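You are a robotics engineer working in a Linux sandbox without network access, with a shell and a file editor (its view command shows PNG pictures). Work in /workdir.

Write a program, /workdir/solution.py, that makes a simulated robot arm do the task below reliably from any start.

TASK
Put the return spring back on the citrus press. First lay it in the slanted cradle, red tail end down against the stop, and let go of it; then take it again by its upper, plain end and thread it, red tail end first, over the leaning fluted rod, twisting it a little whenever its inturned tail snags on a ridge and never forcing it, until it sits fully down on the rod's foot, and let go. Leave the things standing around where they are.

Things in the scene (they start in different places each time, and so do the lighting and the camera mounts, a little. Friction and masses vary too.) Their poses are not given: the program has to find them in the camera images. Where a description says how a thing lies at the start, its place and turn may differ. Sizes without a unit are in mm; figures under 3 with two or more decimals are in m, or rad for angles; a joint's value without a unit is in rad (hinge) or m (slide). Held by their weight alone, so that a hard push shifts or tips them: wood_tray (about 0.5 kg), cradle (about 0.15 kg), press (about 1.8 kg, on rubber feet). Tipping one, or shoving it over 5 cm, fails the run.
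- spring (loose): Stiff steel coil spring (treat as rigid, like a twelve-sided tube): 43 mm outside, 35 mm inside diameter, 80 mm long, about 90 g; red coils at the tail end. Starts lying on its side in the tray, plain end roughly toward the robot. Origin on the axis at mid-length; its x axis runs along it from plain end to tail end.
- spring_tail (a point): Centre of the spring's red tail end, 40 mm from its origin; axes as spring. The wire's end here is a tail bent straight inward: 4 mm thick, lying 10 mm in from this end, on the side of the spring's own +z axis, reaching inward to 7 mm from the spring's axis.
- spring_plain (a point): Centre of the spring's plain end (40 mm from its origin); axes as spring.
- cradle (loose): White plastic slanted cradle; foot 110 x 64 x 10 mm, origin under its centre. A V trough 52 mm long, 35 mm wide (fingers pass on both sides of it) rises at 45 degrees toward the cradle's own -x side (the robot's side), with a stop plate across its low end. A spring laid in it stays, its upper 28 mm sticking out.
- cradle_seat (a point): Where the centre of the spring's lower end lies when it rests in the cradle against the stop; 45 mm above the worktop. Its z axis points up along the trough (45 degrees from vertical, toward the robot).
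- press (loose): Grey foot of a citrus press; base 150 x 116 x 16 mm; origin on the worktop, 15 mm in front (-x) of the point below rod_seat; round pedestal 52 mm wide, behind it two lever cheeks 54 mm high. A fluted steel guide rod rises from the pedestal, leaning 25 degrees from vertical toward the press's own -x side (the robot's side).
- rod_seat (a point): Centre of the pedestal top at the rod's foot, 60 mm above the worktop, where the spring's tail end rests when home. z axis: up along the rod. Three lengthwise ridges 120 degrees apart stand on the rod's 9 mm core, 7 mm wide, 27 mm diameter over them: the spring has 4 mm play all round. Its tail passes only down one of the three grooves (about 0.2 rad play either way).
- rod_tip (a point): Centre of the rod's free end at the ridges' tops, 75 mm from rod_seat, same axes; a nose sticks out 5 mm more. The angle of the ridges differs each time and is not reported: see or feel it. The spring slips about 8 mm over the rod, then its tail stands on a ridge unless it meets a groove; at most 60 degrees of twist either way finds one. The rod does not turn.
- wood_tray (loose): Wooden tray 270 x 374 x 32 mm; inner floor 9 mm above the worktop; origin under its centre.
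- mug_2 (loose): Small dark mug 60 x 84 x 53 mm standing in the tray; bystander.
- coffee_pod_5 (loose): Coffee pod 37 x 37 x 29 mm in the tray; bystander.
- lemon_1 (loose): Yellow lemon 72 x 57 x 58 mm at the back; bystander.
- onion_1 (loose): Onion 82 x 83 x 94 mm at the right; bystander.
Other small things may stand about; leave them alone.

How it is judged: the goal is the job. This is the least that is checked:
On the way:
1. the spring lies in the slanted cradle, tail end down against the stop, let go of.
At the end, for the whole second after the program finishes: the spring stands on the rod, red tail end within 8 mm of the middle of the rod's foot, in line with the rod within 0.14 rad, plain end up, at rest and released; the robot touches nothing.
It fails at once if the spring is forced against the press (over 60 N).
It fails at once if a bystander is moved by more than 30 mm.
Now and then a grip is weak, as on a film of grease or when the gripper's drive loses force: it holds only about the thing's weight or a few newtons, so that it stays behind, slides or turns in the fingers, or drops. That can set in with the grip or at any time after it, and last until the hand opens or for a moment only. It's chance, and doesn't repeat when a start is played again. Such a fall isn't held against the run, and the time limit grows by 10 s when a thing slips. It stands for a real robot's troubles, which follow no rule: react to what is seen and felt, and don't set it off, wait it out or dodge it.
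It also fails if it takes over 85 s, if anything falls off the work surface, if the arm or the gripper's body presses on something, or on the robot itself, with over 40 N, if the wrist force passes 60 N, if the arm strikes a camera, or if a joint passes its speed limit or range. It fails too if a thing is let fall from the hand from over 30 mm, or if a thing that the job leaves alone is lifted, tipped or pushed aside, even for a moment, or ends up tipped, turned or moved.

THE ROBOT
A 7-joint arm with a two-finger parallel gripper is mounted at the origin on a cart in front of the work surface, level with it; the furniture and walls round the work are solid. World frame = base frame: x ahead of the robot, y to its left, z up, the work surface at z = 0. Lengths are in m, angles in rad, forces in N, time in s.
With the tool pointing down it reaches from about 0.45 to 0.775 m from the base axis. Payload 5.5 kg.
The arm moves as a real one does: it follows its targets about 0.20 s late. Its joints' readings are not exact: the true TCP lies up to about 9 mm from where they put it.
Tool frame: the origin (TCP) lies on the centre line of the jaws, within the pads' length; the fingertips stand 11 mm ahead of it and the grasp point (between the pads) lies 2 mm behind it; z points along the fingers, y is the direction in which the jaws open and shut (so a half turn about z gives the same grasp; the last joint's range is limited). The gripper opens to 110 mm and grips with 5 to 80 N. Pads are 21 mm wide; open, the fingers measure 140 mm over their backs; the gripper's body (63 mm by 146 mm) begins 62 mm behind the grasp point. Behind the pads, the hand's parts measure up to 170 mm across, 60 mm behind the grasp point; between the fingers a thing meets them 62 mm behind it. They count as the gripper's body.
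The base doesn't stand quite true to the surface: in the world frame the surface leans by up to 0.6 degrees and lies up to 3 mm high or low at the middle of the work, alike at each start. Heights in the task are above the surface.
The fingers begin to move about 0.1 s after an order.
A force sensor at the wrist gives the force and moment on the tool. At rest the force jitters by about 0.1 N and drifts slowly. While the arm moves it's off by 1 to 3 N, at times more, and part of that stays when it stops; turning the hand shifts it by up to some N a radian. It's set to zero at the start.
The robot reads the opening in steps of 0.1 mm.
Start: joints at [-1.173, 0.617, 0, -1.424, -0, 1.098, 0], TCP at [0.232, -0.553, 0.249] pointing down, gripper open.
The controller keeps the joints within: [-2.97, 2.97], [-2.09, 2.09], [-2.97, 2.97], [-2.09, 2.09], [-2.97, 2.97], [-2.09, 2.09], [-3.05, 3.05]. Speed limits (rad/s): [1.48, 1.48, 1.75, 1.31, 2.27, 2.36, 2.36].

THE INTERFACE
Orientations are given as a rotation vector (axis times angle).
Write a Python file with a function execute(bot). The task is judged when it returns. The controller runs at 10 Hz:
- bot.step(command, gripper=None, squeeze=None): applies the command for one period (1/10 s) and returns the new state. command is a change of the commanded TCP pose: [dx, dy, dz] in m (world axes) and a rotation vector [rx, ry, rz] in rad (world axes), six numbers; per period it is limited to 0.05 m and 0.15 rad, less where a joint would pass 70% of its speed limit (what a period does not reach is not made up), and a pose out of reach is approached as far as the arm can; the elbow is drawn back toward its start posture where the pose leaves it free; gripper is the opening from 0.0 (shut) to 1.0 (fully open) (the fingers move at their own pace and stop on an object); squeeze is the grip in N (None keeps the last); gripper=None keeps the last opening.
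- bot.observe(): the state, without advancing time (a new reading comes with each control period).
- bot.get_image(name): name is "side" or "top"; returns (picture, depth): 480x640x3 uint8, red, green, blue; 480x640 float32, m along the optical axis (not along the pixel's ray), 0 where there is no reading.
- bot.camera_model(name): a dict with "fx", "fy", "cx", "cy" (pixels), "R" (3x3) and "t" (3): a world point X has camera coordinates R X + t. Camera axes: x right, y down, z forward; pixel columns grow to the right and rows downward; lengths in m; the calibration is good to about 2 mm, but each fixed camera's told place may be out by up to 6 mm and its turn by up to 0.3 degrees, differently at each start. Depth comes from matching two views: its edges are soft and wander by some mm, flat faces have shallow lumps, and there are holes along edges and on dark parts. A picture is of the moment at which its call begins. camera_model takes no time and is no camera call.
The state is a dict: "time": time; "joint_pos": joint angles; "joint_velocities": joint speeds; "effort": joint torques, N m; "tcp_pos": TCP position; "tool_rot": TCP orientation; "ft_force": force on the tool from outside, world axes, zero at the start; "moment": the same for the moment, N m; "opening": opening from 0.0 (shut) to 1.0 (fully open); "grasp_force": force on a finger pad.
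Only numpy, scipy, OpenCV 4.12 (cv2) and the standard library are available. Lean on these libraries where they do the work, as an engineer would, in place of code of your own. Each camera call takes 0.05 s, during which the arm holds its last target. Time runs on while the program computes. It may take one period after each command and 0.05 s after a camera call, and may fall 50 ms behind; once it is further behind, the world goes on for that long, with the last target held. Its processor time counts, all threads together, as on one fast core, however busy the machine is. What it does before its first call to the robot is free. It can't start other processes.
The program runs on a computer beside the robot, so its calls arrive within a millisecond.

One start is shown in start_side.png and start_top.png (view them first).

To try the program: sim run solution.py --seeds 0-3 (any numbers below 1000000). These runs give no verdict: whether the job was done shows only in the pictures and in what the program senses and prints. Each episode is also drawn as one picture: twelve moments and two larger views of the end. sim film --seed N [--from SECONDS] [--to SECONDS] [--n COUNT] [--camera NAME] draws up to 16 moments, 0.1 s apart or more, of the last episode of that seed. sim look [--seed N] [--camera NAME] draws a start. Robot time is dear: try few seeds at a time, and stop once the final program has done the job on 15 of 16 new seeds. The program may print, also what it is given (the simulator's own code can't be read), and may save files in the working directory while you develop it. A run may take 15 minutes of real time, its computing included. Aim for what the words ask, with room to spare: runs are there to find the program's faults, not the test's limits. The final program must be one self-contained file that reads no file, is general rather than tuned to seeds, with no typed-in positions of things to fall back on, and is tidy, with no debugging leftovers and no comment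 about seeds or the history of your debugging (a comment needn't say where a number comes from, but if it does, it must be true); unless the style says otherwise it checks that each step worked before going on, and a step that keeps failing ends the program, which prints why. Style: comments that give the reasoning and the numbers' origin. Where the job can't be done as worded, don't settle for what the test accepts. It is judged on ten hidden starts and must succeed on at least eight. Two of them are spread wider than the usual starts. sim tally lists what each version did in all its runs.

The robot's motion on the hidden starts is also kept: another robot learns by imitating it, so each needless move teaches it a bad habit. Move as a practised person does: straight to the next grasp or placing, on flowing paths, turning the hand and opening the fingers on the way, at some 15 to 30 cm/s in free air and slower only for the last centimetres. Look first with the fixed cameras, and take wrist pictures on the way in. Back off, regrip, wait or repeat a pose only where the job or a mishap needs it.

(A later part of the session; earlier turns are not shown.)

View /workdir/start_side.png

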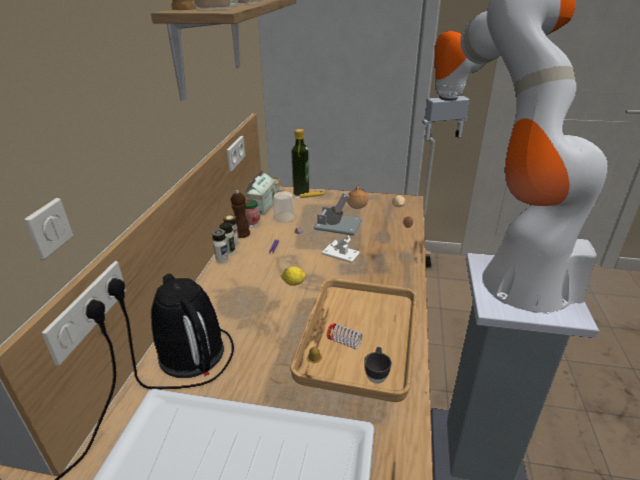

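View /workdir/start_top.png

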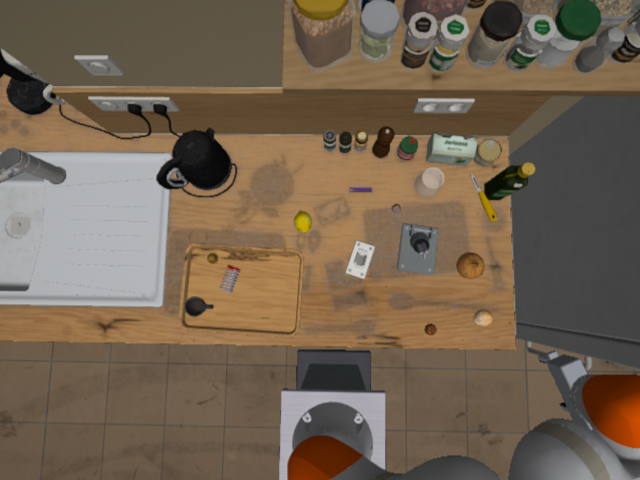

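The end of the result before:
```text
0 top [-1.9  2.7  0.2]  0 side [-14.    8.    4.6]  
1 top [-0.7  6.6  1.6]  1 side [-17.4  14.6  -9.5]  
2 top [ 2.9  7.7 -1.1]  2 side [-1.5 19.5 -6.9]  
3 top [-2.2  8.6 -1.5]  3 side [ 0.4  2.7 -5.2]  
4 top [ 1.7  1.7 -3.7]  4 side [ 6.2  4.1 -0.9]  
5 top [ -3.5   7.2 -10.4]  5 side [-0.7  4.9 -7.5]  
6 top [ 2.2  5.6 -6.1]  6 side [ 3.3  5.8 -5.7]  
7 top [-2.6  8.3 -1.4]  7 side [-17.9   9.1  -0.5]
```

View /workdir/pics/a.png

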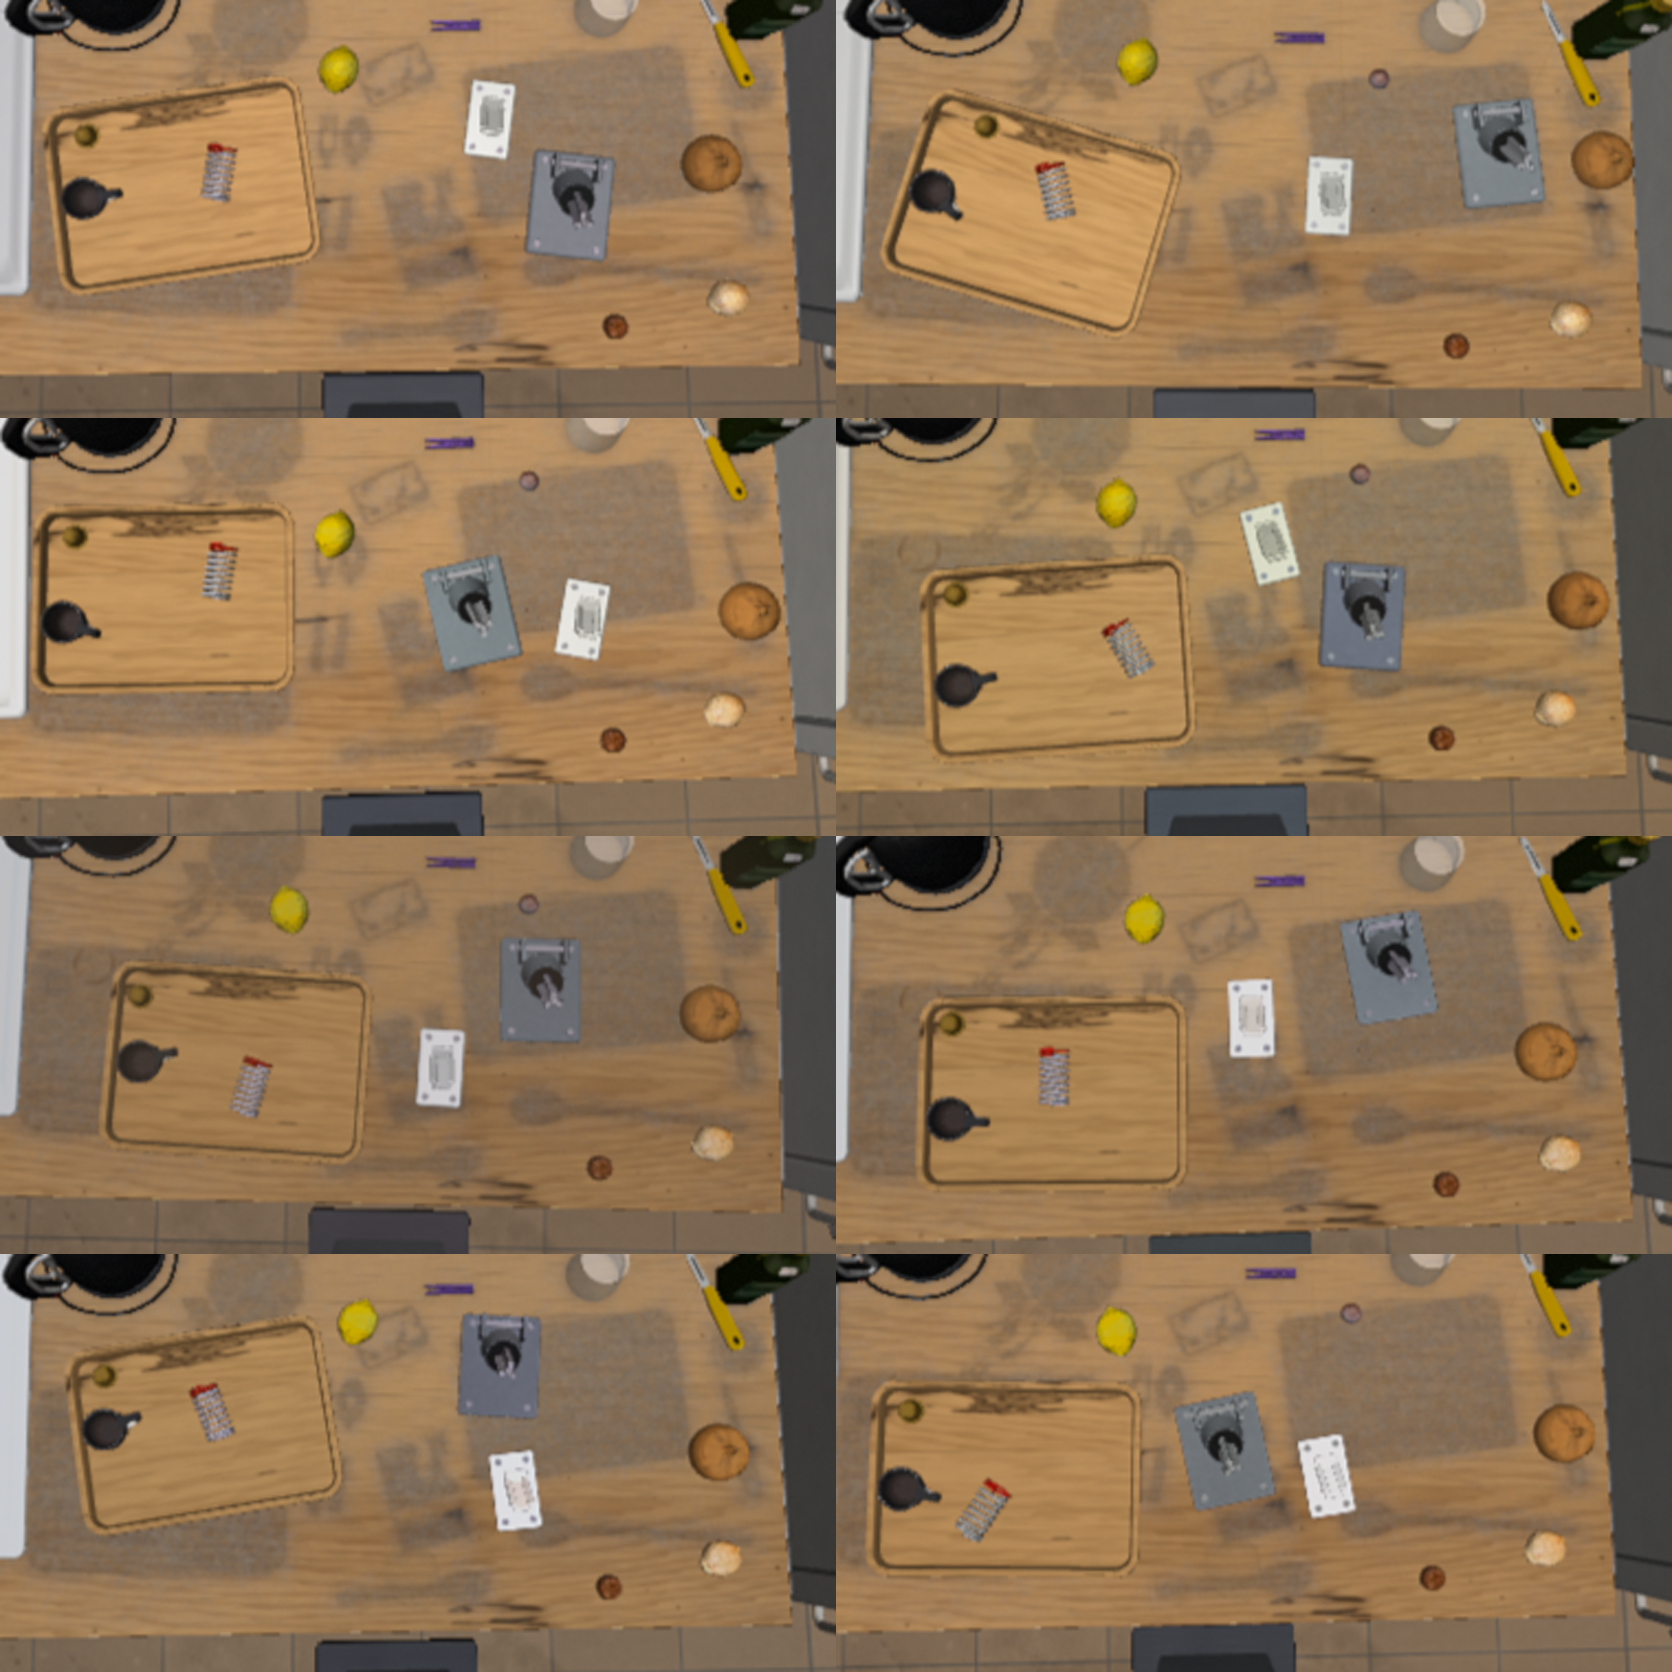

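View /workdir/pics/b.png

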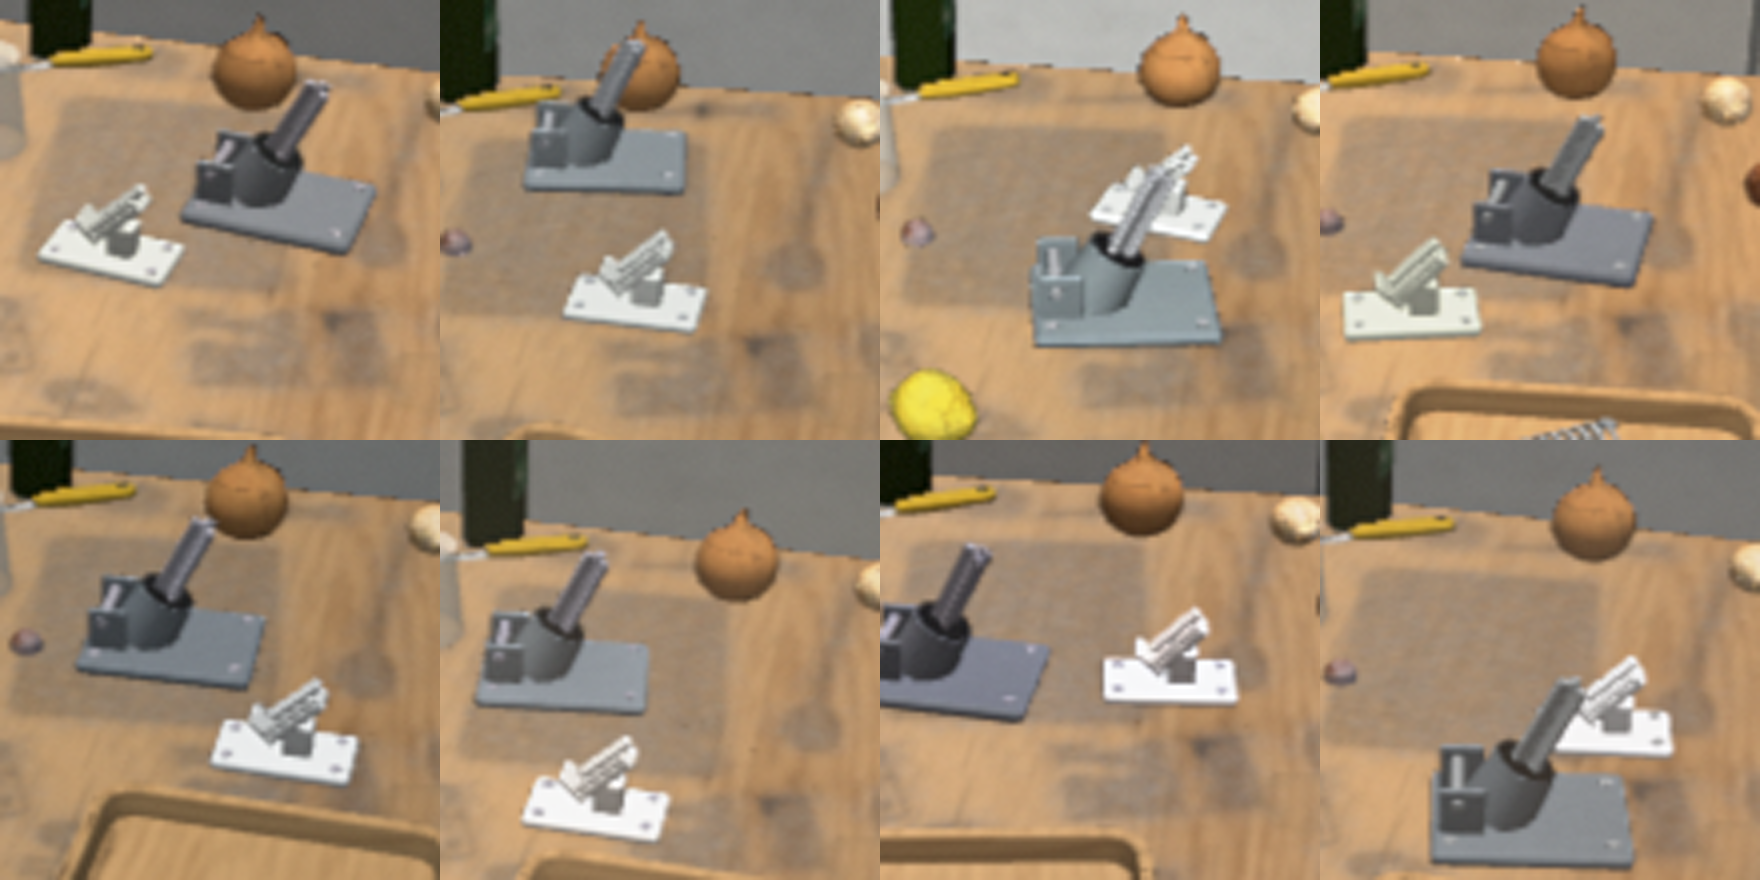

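```bash
cd /workdir; cat > dev/per.py <<'E'
import numpy as np, cv2
from scipy.ndimage import map_coordinates
from scipy.optimize import least_squares
from scipy.spatial.transform import Rotation as Rot
UP=np.array([0,0,1.])
def rz(a): return Rot.from_rotvec([0,0,a]).as_matrix()
def ry(a): return Rot.from_rotvec([0,a,0]).as_matrix()
class Camera:
    def __init__(s,m):
        s.f=np.array([m['fx'],m['fy']]); s.c=np.array([m['cx'],m['cy']]); s.R=np.array(m['R']); s.eye=-s.R.T@m['t']
    def project(s,X):
        P=(X-s.eye)@s.R.T
        return P[...,:2]/P[...,2:]*s.f+s.c
    def rays(s,uv):
        n=(uv-s.c)/s.f
        return np.concatenate([n,np.ones(n.shape[:-1]+(1,))],-1)@s.R
    def cloud(s,dep):
        v,u=np.mgrid[:480,:640]
        return s.eye+s.rays(np.stack([u,v],-1))*dep[...,None]
    def level(s,dep):
        P=s.cloud(dep)[::2,::2].reshape(-1,3)
        P=P[(P[:,0]>.38)&(P[:,0]<.9)&(abs(P[:,1])<.5)&(abs(P[:,2])<.03)]
        A=np.c_[P[:,:2]-[.6,0],np.ones(len(P))];m=abs(P[:,2]-np.median(P[:,2]))<.008
        for i in range(6):
            c=np.linalg.lstsq(A[m],P[m,2],rcond=None)[0];m=abs(A@c-P[:,2])<.004
        T=Rot.from_rotvec([-c[1],c[0],0]).as_matrix()
        s.eye=T@(s.eye-[.6,0,c[2]])+[.6,0,0]; s.R=s.R@T.T
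def stack(fr):
    im=np.mean([f[0] for f in fr],0,dtype=np.float32); D=np.array([f[1] for f in fr])
    return im,D.sum(0)/np.maximum((D>0).sum(0),1)
def ortho(cam,im,z,ctr,yaw,w,h,res):
    a,b=np.mgrid[w:-w:-res,h:-h:-res]
    X=np.stack([a,b,0*a+z],-1)@rz(yaw).T+[ctr[0],ctr[1],0]
    uv=cam.project(X).astype(np.float32)
    return cv2.remap(im,uv[...,0],uv[...,1],cv2.INTER_CUBIC)
def fit_slab(cam,im,pose,size):
    warm=im[...,0]-im[...,2]
    pose=np.array(pose,float); lx,ly,h=size
    for it in range(3):
        R=rz(pose[2]); o=np.r_[pose[:2],0]; rows=[];rhs=[];side=[]
        for k,(n,half,run) in enumerate((((1,0),lx/2,ly/2),((-1,0),lx/2,ly/2),((0,1),ly/2,lx/2),((0,-1),ly/2,lx/2))):
            nw=R@np.r_[n,0]; tw=np.cross(UP,nw)
            z=0.001 if (cam.eye-o-nw*half)@nw>0 else h
            t=np.arange(-run+.01,run-.009,.003); s=np.linspace(-.009,.009,19)
            X=o+z*UP+t[:,None,None]*tw+(half+s)[None,:,None]*nw
            uv=cam.project(X); p=map_coordinates(warm,[uv[...,1],uv[...,0]],order=1)
            a,b=p[:,:3].mean(1),p[:,-3:].mean(1); ok=b-a>20
            e=(.5-((p-a[:,None])/np.maximum(b-a,1)[:,None]).mean(1))*.019
            for ti,ei in zip(t[ok],e[ok]):
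                rows.append([nw[0],nw[1],-ti,k<2,k>=2]);rhs.append(ei)
        A=np.array(rows,float);b=np.array(rhs);w=np.ones(len(b))
        for _ in range(4):
            x=np.linalg.lstsq(A*w[:,None],b*w,rcond=None)[0]; r=A@x-b; w=1/np.sqrt(1+(r/.0006)**2)
        pose+=x[:3]
    return pose,x[3:],np.median(abs(r))
def rough(cam,im,dep):
    P=cam.cloud(dep); z=P[...,2]
    grey=(im[...,0]-im[...,2])<.2*im[...,0]
    m=grey&(P[...,0]>.38)&(P[...,0]<.9)&(abs(P[...,1])<.5)&(z>.004)&(z<.16)
    m=cv2.morphologyEx(m.astype(np.uint8),cv2.MORPH_CLOSE,np.ones((3,3)))
    n,lab=cv2.connectedComponents(m); out={}
    for i in range(1,n):
        Q=P[(lab==i)&(dep>0)]
        if len(Q)<300: continue
        (cx,cy),(a,b),ang=cv2.minAreaRect((Q[:,:2]*1000).astype(np.float32))
        if a<b:a,b,ang=b,a,ang+90
        ang=(ang+90)%180-90
        for nm,(x,y) in dict(cradle=(110,64),press=(150,116)).items():
            if abs(a-x)<12 and abs(b-y)<12: out[nm]=(cx/1e3,cy/1e3,np.radians(ang))
    return out
SZ=dict(cradle=(.11,.064,.01),press=(.15,.116,.016))
if __name__=='__main__':
    import pickle
    acc={'cradle':[],'press':[]};cl={'cradle':[],'press':[]}
    for k in range(8):
        d=pickle.load(open('data/cap%d.pkl'%k,'rb'))
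        cam=Camera(d['top_cam']); im,dep=stack(d['top']); cam.level(dep)
        sc=Camera(d['side_cam']); sim,sdep=stack(d['side']); sc.level(sdep)
        for nm,p in rough(cam,im,dep).items():
            q,g,r=fit_slab(cam,im,p,SZ[nm]); print(k,nm,q.round(4),(g*1e3).round(2),round(r*1e3,2))
            acc[nm].append(ortho(cam,im,SZ[nm][2],q,q[2],.09,.07,.0007))
            for c,dd,j in((cam,dep,0),(sc,sdep,1)):
                Q=(c.cloud(dd).reshape(-1,3)-[q[0],q[1],0])@rz(q[2]); cl[nm].append((j,Q[(abs(Q[:,0])<.09)&(abs(Q[:,1])<.07)]))
    cv2.imwrite('pics/a.png',np.vstack([np.hstack(acc[n]) for n in acc])[...,::-1].clip(0,255).astype(np.uint8))
    ims=[]
    for nm in cl:
        I=np.full((800,900,3),255,np.uint8)
        for g in range(-90,91,10): cv2.line(I,(450+5*g,0),(450+5*g,800),(200,200,200) if g else (0,0,0))
        for g in range(0,160,10): cv2.line(I,(0,780-5*g),(900,780-5*g),(200,200,200) if g%50 else (0,0,0))
        for j,Q in cl[nm]:
            if j==0:
              for q in Q[abs(Q[:,1])<.02]: cv2.circle(I,(int(450+q[0]*5000),int(780-q[2]*5000)),1,(255,0,0) if abs(q[1])<.005 else (0,0,255),-1)
        ims.append(I)
    cv2.imwrite('pics/b.png',np.hstack(ims))
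E
python3 dev/per.py
```

View /workdir/pics/a.png

View /workdir/pics/b.png

```text
0 cradle [ 0.6406 -0.1314 -0.1334] [0.   0.37] 0.24
0 press [ 0.5147 -0.2435 -0.1291] [-0.76 -1.33] 0.22
1 press [ 0.6146 -0.3631  0.0977] [-0.59 -1.88] 0.24
1 cradle [ 0.5535 -0.1207 -0.0547] [0.21 0.11] 0.23
2 press [ 0.5334 -0.1016  0.1917] [-0.38 -0.72] 0.19
2 cradle [ 0.5201 -0.262  -0.2142] [ 0.11 -0.13] 0.15
3 cradle [ 0.6168 -0.0538  0.2334] [-0.4 -0.3] 0.35
3 press [ 0.5116 -0.1828 -0.0884] [-1.08 -1.72] 0.26
4 press [ 0.5945 -0.2131  0.0028] [-0.28 -0.82] 0.23
4 cradle [ 0.4788 -0.0709 -0.0373] [0.87 0.42] 0.3
5 press [ 0.6445 -0.2275  0.1382] [-0.03 -1.11] 0.25
5 cradle [ 0.578  -0.0283  0.0052] [-0.12  0.2 ] 0.29
6 press [ 0.6634 -0.1506 -0.0778] [-0.95 -0.78] 0.19
6 cradle [ 0.4806 -0.1682  0.0881] [ 0.43 -0.05] 0.2
7 press [ 0.5252 -0.0097  0.2017] [-0.66 -0.11] 0.18
7 cradle [ 0.4876 -0.1532  0.1648] [0.56 0.51] 0.33
```

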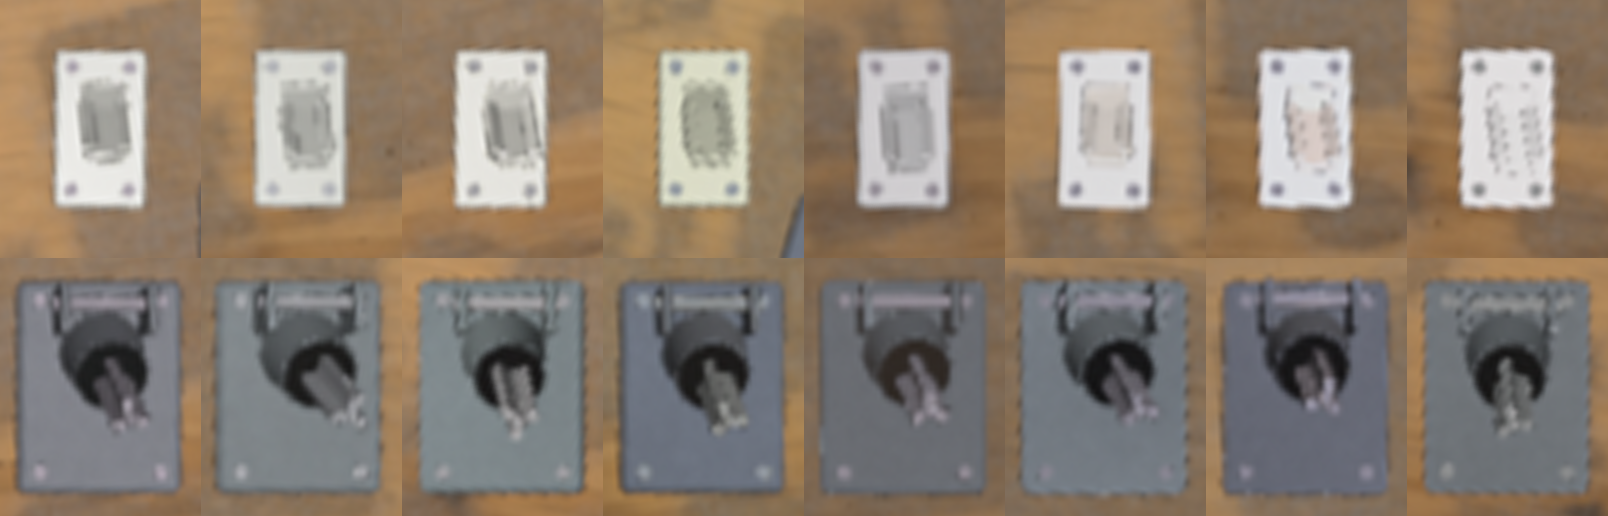

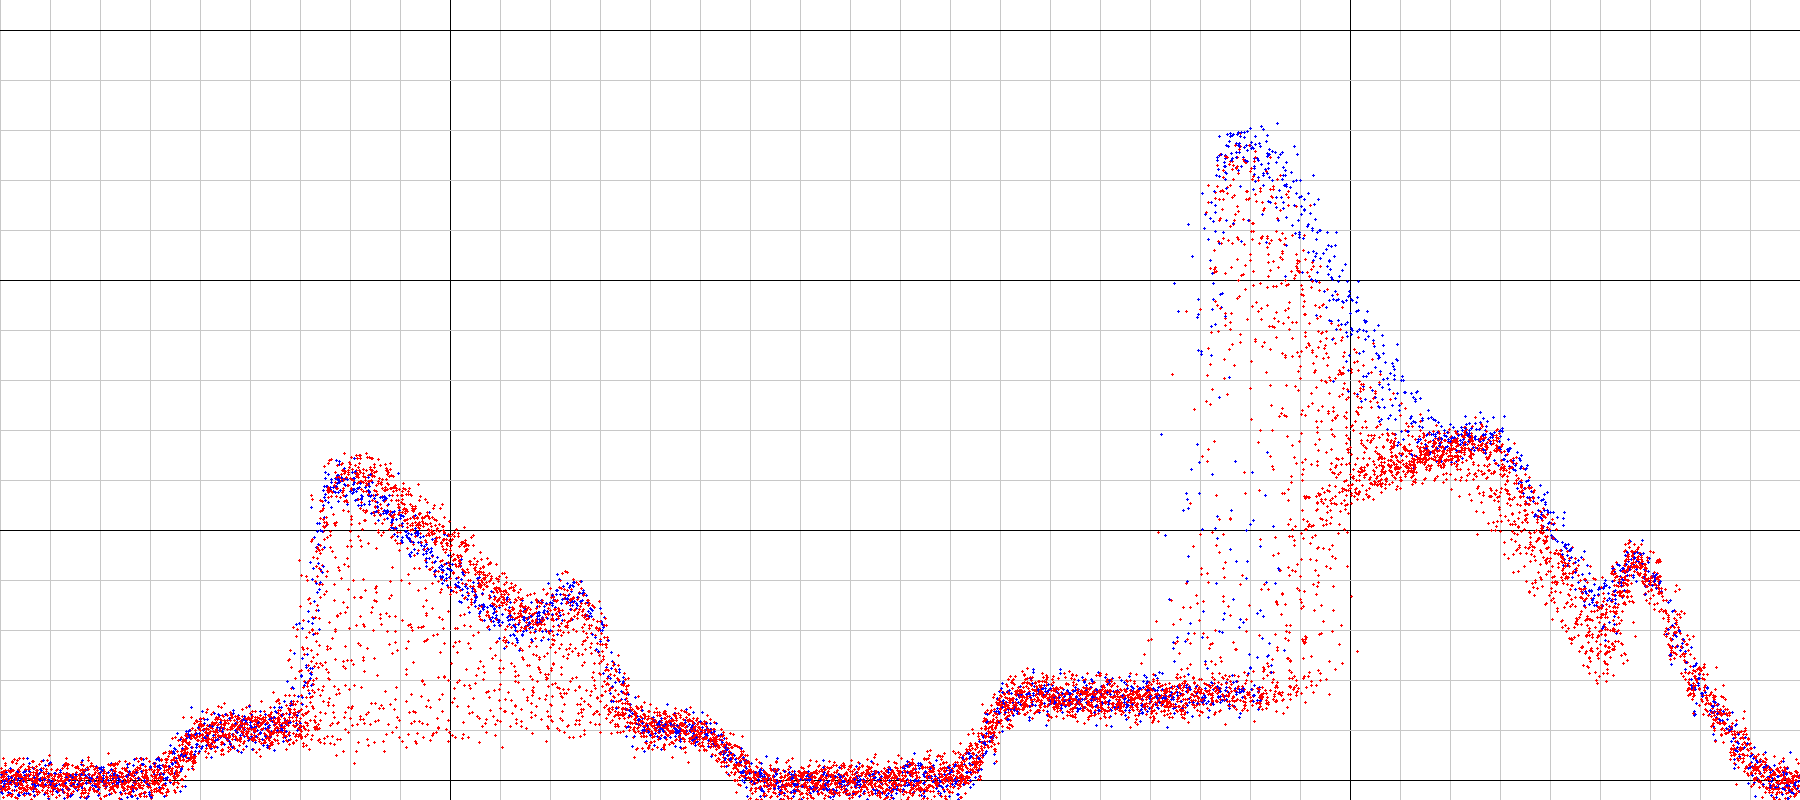

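```bash
cd /workdir; cat > dev/geo.py <<'E'
from per import *
import pickle
def side_offset(cam,im,pose,size):
    lx,ly,h=size; warm=im[...,0]-im[...,2]; sh=np.zeros(3); R=rz(pose[2])
    for it in range(5):
        o=np.r_[pose[:2],0]+sh; rows=[];rhs=[]
        for k,(n,half,run) in enumerate((((1,0),lx/2,ly/2),((-1,0),lx/2,ly/2),((0,1),ly/2,lx/2),((0,-1),ly/2,lx/2))):
            nw=R@np.r_[n,0]; tw=np.cross(UP,nw)
            z=0.001 if (cam.eye-o-nw*half)@nw>0 else h
            L=.012 if k<2 else .022
            t=np.arange(-run+.01,run-.009,.003); s=np.linspace(-L,L,19)
            X=o+z*UP+t[:,None,None]*tw+(half+s)[None,:,None]*nw
            uv=cam.project(X); p=map_coordinates(warm,[uv[...,1],uv[...,0]],order=1)
            a,b=p[:,:3].mean(1),p[:,-3:].mean(1); ok=b-a>20
            e=(.5-((p-a[:,None])/np.maximum(b-a,1)[:,None]).mean(1))*2*L*19/18
            for ti,ei in zip(t[ok],e[ok]): rows.append([nw[0],nw[1]]);rhs.append(ei)
        A=np.array(rows,float);b=np.array(rhs);w=np.ones(len(b))
        for _ in range(6):
            x=np.linalg.lstsq(A*w[:,None],b*w,rcond=None)[0]; r=A@x-b; w=1/np.sqrt(1+(r/.001)**2)
        sh[:2]+=x
    return sh
if __name__=='__main__':
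  acc={}
  for k in range(8):
    d=pickle.load(open('data/cap%d.pkl'%k,'rb'))
    cam=Camera(d['top_cam']); im,dep=stack(d['top']); cam.level(dep)
    sc=Camera(d['side_cam']); sim,sdep=stack(d['side']); sc.level(sdep)
    for nm,p in rough(cam,im,dep).items():
        q,g,r=fit_slab(cam,im,p,SZ[nm]); sh=side_offset(sc,sim,q,SZ[nm]); print(k,nm,(sh*1e3).round(1))
        a,b=np.mgrid[.15:-.02:-.00025,-.09:.09:.00025]
        X=np.stack([b,0*a,a],-1)@rz(q[2]).T+[q[0],q[1],0]+sh
        uv=sc.project(X).astype(np.float32); acc.setdefault(nm,[]).append(cv2.remap(sim,uv[...,0],uv[...,1],cv2.INTER_CUBIC))
        if nm=='press':
            for z in (.06,.128): acc.setdefault(z,[]).append(np.rot90(ortho(cam,im,z,q,q[2],.09,.085,.00025),-1)[:680,:720])
  out=[]
  for n in ('cradle','press',.06,.128):
    I=np.ascontiguousarray(np.mean(acc[n],0)[...,::-1].clip(0,255).astype(np.uint8))[:680,:720].copy()
    if n!='cradle': I=cv2.convertScaleAbs(I,alpha=1.6)
    for g in range(-90,91,10):
        for h in range(0,680,40): cv2.circle(I,(360+4*g,h if isinstance(n,str) else h+20),2 if g==0 else 1,(255,0,0),-1)
    out.append(I)
  cv2.imwrite('pics/a.png',np.vstack([np.hstack(out[:2]),np.hstack(out[2:])]))
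E
python3 dev/geo.py
```

View /workdir/pics/a.png

```text
0 cradle [-0.5  5.   0. ]
0 press [ 0.1 -1.7  0. ]
1 press [-2.6 -7.5  0. ]
1 cradle [-5.1 -0.9  0. ]
2 press [ 5.5 -1.9  0. ]
2 cradle [4.  4.2 0. ]
3 cradle [  4.4 -15.7   0. ]
3 press [  3.6 -21.7   0. ]
4 press [-0.8 -2.8  0. ]
4 cradle [-1.2  4.9  0. ]
5 press [  9.4 -17.2   0. ]
5 cradle [ 6.9 -9.7  0. ]
6 press [ 3.9 -7.6  0. ]
6 cradle [ 2.  -3.7  0. ]
7 press [2.4 6.2 0. ]
7 cradle [ 0.6 12.8  0. ]
```

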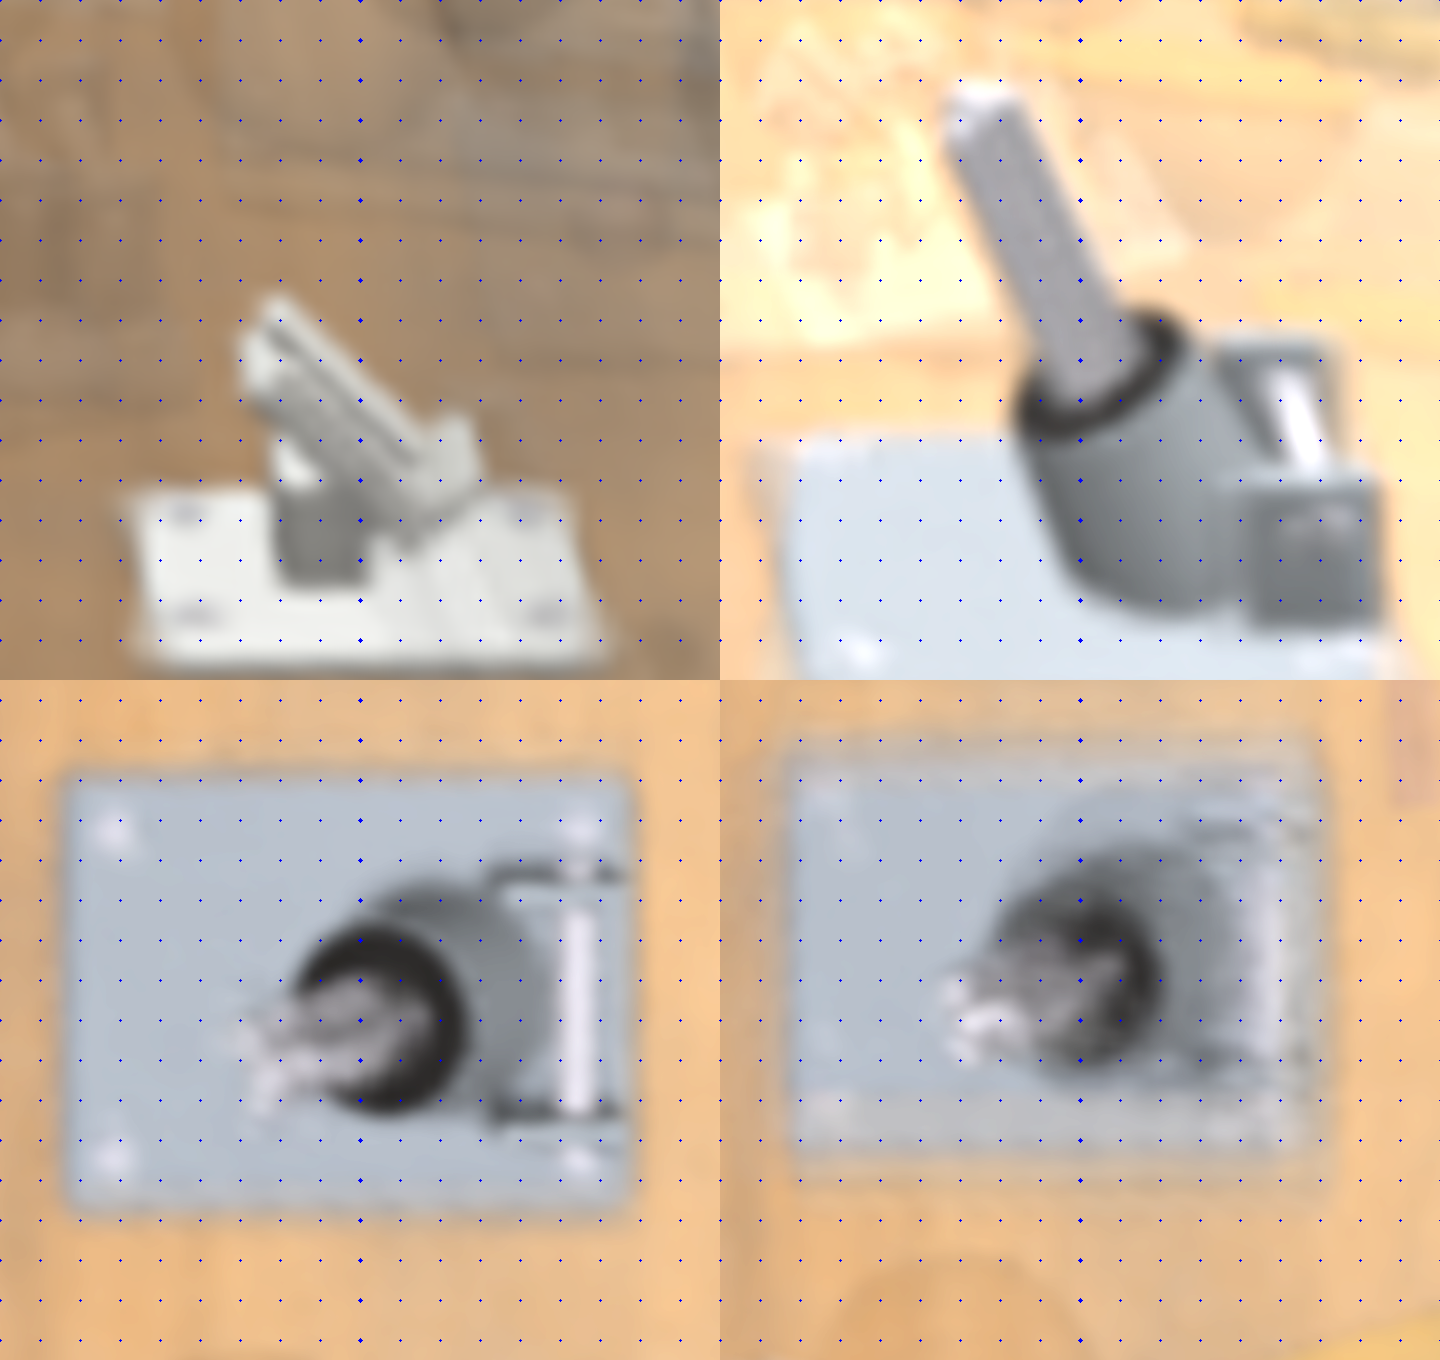

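```bash
cd /workdir; cat >> dev/per.py <<'E'
E
cat > dev/spr.py <<'E'
from per import *
def find_spring(cam,im,dep):
    P=cam.cloud(dep); ws=(P[...,0]>.35)&(P[...,0]<.8)&(abs(P[...,1])<.5)&(P[...,2]>.012)&(P[...,2]<.07)
    red=(im[...,0]>2.0*im[...,1])&(im[...,0]>70)&ws
    n,lab,st,ce=cv2.connectedComponentsWithStats(red.astype(np.uint8))
    best=None
    grey=np.clip(1-(im[...,0]-im[...,2])/(.5*im[...,0]),0,1)*ws
    v,u=np.mgrid[:480,:640]; r=cam.rays(np.stack([u,v],-1)); G=cam.eye+r*((.0305-cam.eye[2])/r[...,2:])
    for i in range(1,n):
        c=G[lab==i].mean(0); near=(np.linalg.norm(G-c,axis=-1)<.085)&(grey>.35)
        if near.sum()<60: continue
        m=G[near].mean(0)
        Q=G[near|(lab==i)]; Q=Q[np.linalg.norm(Q-m,axis=1)<.055]
        (cx,cy),(a,b),ang=cv2.minAreaRect((Q[:,:2]*1000).astype(np.float32))
        if a<b:a,b,ang=b,a,ang+90
        ang=np.radians(ang)
        if np.cos(ang)*(c-m)[0]+np.sin(ang)*(c-m)[1]<0: ang+=np.pi
        if abs(a-80)<12 and abs(b-43)<10: best=(cx/1e3,cy/1e3,(ang+np.pi)%(2*np.pi)-np.pi)
    return best
if __name__=='__main__':
  import pickle
  A=[];B=[]
  for k in range(8):
    d=pickle.load(open('data/cap%d.pkl'%k,'rb'))
    cam=Camera(d['top_cam']); im,dep=stack(d['top']); cam.level(dep)
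    sc=Camera(d['side_cam']); sim,sdep=stack(d['side']); sc.level(sdep)
    q=find_spring(cam,im,dep); print(np.round(q,3))
    A.append(ortho(cam,im,.0305,q,q[2],.06,.04,.0004))
    u,v=sc.project(np.r_[q[:2],.03]).astype(int)
    B.append(cv2.resize(sim[v-17:v+17,u-25:u+25],None,fx=8,fy=8,interpolation=cv2.INTER_CUBIC))
  I=np.vstack([np.hstack(A)[:,:1600],np.hstack(B[:4]),np.hstack(B[4:])])
  cv2.imwrite('pics/a.png',I[...,::-1].clip(0,255).astype(np.uint8))
E
python3 dev/spr.py
```

View /workdir/pics/a.png

```text
[ 0.567  0.258 -0.16 ]
[0.559 0.266 0.264]
[ 0.602  0.26  -0.174]
[0.473 0.147 0.548]
[ 0.443  0.2   -0.271]
[ 0.503  0.251 -0.014]
[0.602 0.266 0.348]
[ 0.446  0.326 -0.6  ]
/workdir/dev/spr.py:7: RuntimeWarning: divide by zero encountered in divide
  grey=np.clip(1-(im[...,0]-im[...,2])/(.5*im[...,0]),0,1)*ws
```

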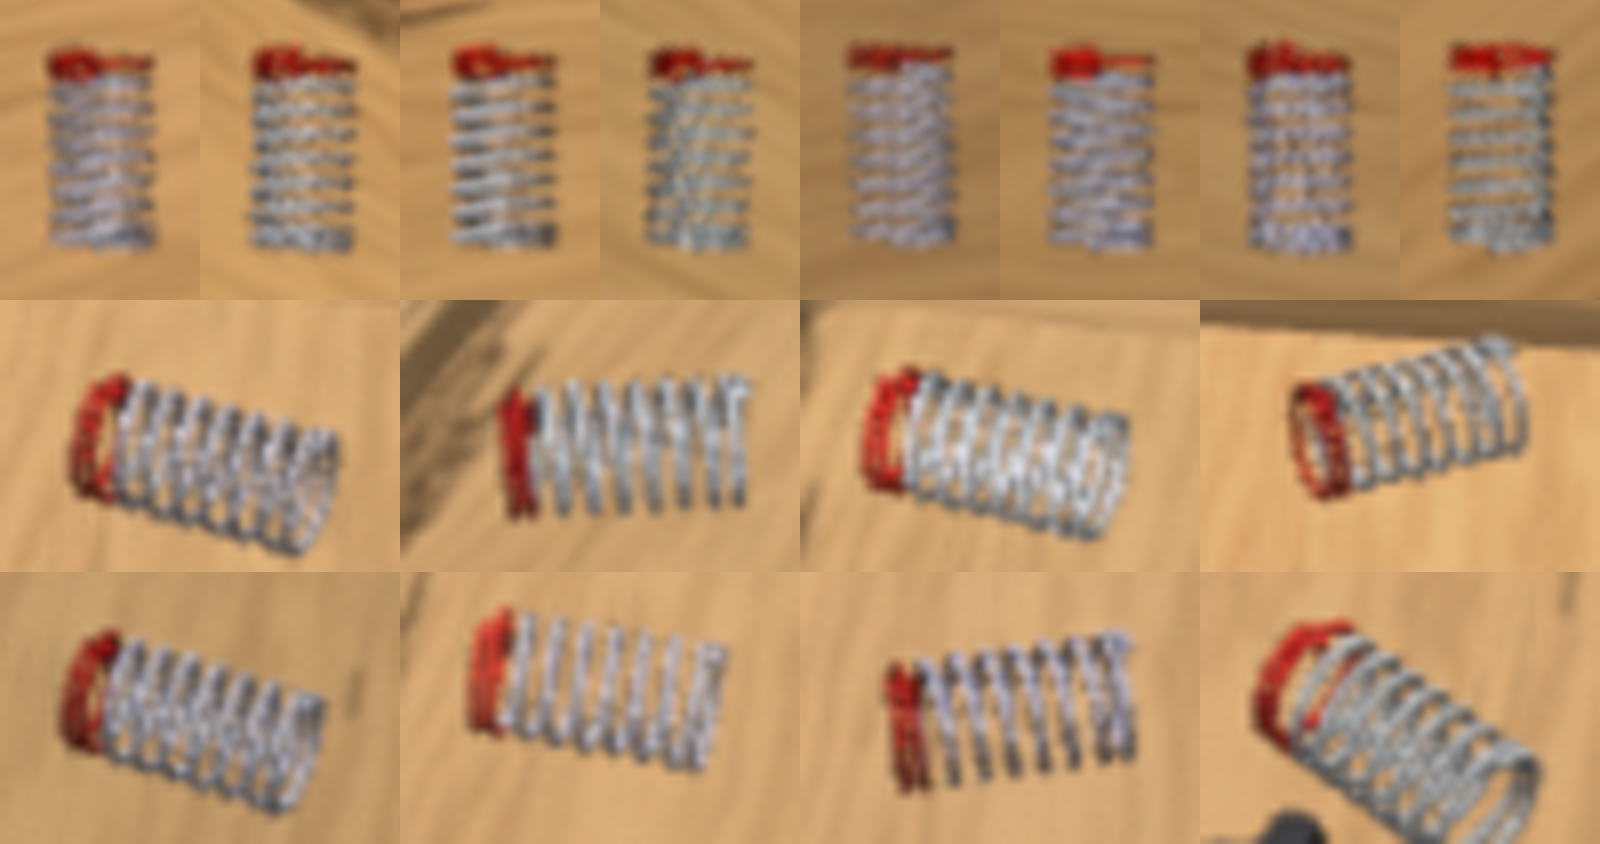

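```bash
cd /workdir; (sed '/^if __name__/,$d' dev/per.py; sed '1d;/^if __name__/,$d' dev/spr.py; cat <<'E'
import pickle,time,os
from scipy.interpolate import CubicSpline
from scipy.spatial.transform import Slerp
def tool(yaw,tilt): return rz(yaw)@ry(np.pi-tilt)
def execute(bot):
    D={'log':[],'shots':[]}
    st=bot.observe(); S=dict(p=st['tcp_pos'].copy(),R=Rot.from_rotvec(st['tool_rot']).as_matrix(),st=st,tag='')
    def go(p,R,**k):
        S['st']=bot.step(np.r_[p-S['p'],Rot.from_matrix(R@S['R'].T).as_rotvec()],**k); S['p']=p;S['R']=R
        D['log'].append(dict(S['st'],cp=p,cR=R,tag=S['tag']))
    def move(pts,R,T,guard=None,**k):
        P=np.array([S['p']]+pts); s=np.r_[0,np.cumsum(np.linalg.norm(np.diff(P,axis=0),axis=1)+1e-6)]; cs=CubicSpline(s/s[-1],P)
        sl=Slerp([0,1],Rot.from_matrix([S['R'],R])); n=int(T*10); f0=S['st']['ft_force']
        for i in range(1,n+1):
            u=.5-.5*np.cos(np.pi*i/n); go(cs(u),sl(u).as_matrix(),**k)
            if guard and S['st']['ft_force'][2]-f0[2]>guard: print('guard');break
    def hold(n,**k):
        for _ in range(n): go(S['p'],S['R'],**k)
    def shot(tag):
        hold(5); D['shots'].append(dict(tag=tag,st=S['st'],top=[bot.get_image('top') for _ in range(2)],side=[bot.get_image('side') for _ in range(2)]))
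    for n in('top','side'): D[n]=[bot.get_image(n) for _ in range(3)]; D[n+'_cam']=bot.camera_model(n)
    cam=Camera(D['top_cam']); im,dep=stack(D['top']); cam.level(dep)
    o={nm:fit_slab(cam,im,p,SZ[nm])[0] for nm,p in rough(cam,im,dep).items()}; sp=find_spring(cam,im,dep); D['o']=o;D['sp']=sp
    a=np.radians(12); R=tool(sp[2],a); g=np.r_[sp[:2],.031]
    move([np.array([.53,-.2,.25]),np.array([.55,.1,.2]),g+[0,0,.08]],R,5,gripper=.75); shot('pre')
    S['tag']='down'; move([g],R,1.5,guard=5); shot('at'); S['tag']='close'; hold(10,gripper=0,squeeze=30); shot('closed')
    S['tag']='lift'; move([g+[0,0,.15]],R,1.5); shot('lift')
    c=o['cradle']; d=rz(c[2])@[-.7071,0,.7071]; seat=np.r_[c[:2],.045]+rz(c[2])@[.03,0,0]; R=tool(c[2],a-np.pi/4)
    move([seat+d*.04+[0,0,.13],seat+d*.04+[0,0,.04]],R,3.5); shot('cradle')
    S['tag']='lay'; move([seat+d*.048+[0,0,.005]],R,2,guard=3); shot('lay'); hold(8,gripper=.7); shot('open')
    S['tag']='re'; move([seat+d*.066+[0,0,.05]],tool(c[2],np.radians(8)),2); shot('above')
    move([seat+d*.066],S['R'],1.5,guard=4); shot('at2'); S['tag']='close2'; hold(10,gripper=0); shot('closed2')
    move([S['p']+[0,0,.14]],S['R'],1.5)
    p=o['press']; d=rz(p[2])@ry(-np.radians(25))@UP; seat=np.r_[p[:2],.06]+rz(p[2])@[.005,0,0]; R=tool(p[2],np.radians(-12))
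    S['tag']='rod'; move([seat+d*.165],R,2); shot('rod')
    for tw in(-.9,.9):
        S['tag']='tw'; Q=Rot.from_rotvec(d*tw).as_matrix()@R; move([S['p']],Q,3); shot('tw')
    pickle.dump(D,open('/workdir/data/h%d_%d.pkl'%(sp[0]*1000,sp[1]*1000),'wb'))
E
) > dev/hover.py; sim run dev/hover.py --seeds 0-2; ls data pics
```

```text
seed 0: stopped at 38.87 s: the program stopped with an error, or used up its computing time (38.87 s, 0.17 s of it while the program computed)
  peaks (forces smoothed over 0.04 s; joint_speed as a share of its limit): {'wrist_N': 2.14, 'joint_speed': 0.44}
  printed:
    Traceback (most recent call last):
      File "/workdir/dev/hover.py", line 127, in execute
        pickle.dump(D,open('/workdir/data/h%d_%d.pkl'%(sp[0]*1000,sp[1]*1000),'wb'))
        ~~~~~~~~~~~^^^^^^^^^^^^^^^^^^^^^^^^^^^^^^^^^^^^^^^^^^^^^^^^^^^^^^^^^^^^^^^^^
    OSError: [Errno 27] File too large
seed 1: stopped at 38.85 s: the program stopped with an error, or used up its computing time (38.85 s, 0.15 s of it while the program computed)
  peaks (forces smoothed over 0.04 s; joint_speed as a share of its limit): {'wrist_N': 1.39, 'joint_speed': 0.49}
  printed:
    Traceback (most recent call last):
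      File "/workdir/dev/hover.py", line 127, in execute
        pickle.dump(D,open('/workdir/data/h%d_%d.pkl'%(sp[0]*1000,sp[1]*1000),'wb'))
        ~~~~~~~~~~~^^^^^^^^^^^^^^^^^^^^^^^^^^^^^^^^^^^^^^^^^^^^^^^^^^^^^^^^^^^^^^^^^
    OSError: [Errno 27] File too large
seed 2: stopped at 38.88 s: the program stopped with an error, or used up its computing time (38.88 s, 0.18 s of it while the program computed)
  peaks (forces smoothed over 0.04 s; joint_speed as a share of its limit): {'wrist_N': 1.24, 'joint_speed': 0.45}
  printed:
    Traceback (most recent call last):
      File "/workdir/dev/hover.py", line 127, in execute
        pickle.dump(D,open('/workdir/data/h%d_%d.pkl'%(sp[0]*1000,sp[1]*1000),'wb'))
        ~~~~~~~~~~~^^^^^^^^^^^^^^^^^^^^^^^^^^^^^^^^^^^^^^^^^^^^^^^^^^^^^^^^^^^^^^^^^
    OSError: [Errno 27] File too large
seed 0 drawn, picture: /workdir/pics/film_11_0.png
seed 1 drawn, picture: /workdir/pics/film_11_1.png
seed 2 drawn, picture: /workdir/pics/film_11_2.png
3 run
data:
cap0.pkl
cap1.pkl
cap2.pkl
cap3.pkl
cap4.pkl
cap5.pkl
cap6.pkl
cap7.pkl
h473_146.pkl
h559_265.pkl
h602_260.pkl

pics:
a.png
b.png
film_11_0.png
film_11_1.png
film_11_2.png
v_side.png
v_top.png
```

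View /workdir/pics/film_11_0.png

```bash
cd /workdir; ls -la data; df -h . | tail -1; sim film --seed 0 --from 14 --to 38 --n 12 --camera side
```

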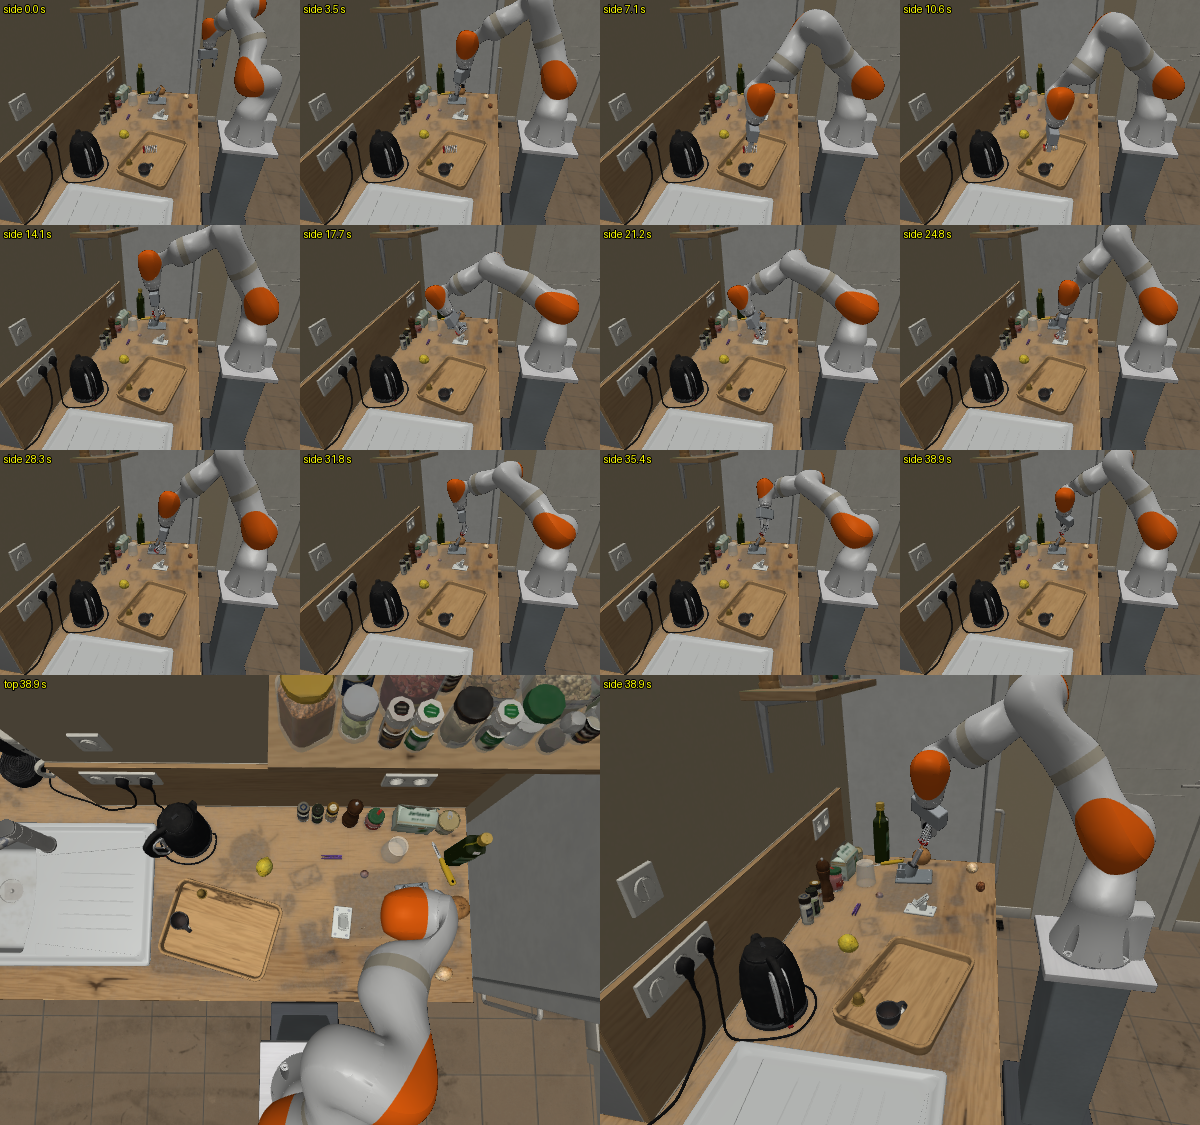

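```text
total 297448
drwxr-xr-x 2 agent agent     4096 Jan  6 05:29 .
drwxr-xr-x 5 agent agent     4096 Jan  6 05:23 ..
-rw-r--r-- 1 agent agent 12904271 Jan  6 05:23 cap0.pkl
-rw-r--r-- 1 agent agent 12904271 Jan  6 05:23 cap1.pkl
-rw-r--r-- 1 agent agent 12904271 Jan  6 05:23 cap2.pkl
-rw-r--r-- 1 agent agent 12904271 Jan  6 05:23 cap3.pkl
-rw-r--r-- 1 agent agent 12904271 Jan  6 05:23 cap4.pkl
-rw-r--r-- 1 agent agent 12904271 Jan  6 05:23 cap5.pkl
-rw-r--r-- 1 agent agent 12904271 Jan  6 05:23 cap6.pkl
-rw-r--r-- 1 agent agent 12904271 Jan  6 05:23 cap7.pkl
-rw-r--r-- 1 agent agent 67108864 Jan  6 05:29 h473_146.pkl
-rw-r--r-- 1 agent agent 67108864 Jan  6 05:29 h559_265.pkl
-rw-r--r-- 1 agent agent 67108864 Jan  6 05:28 h602_260.pkl
/dev/vda        252G  2.2G   79G   3% /
picture: /workdir/pics/part_0_0.png
```

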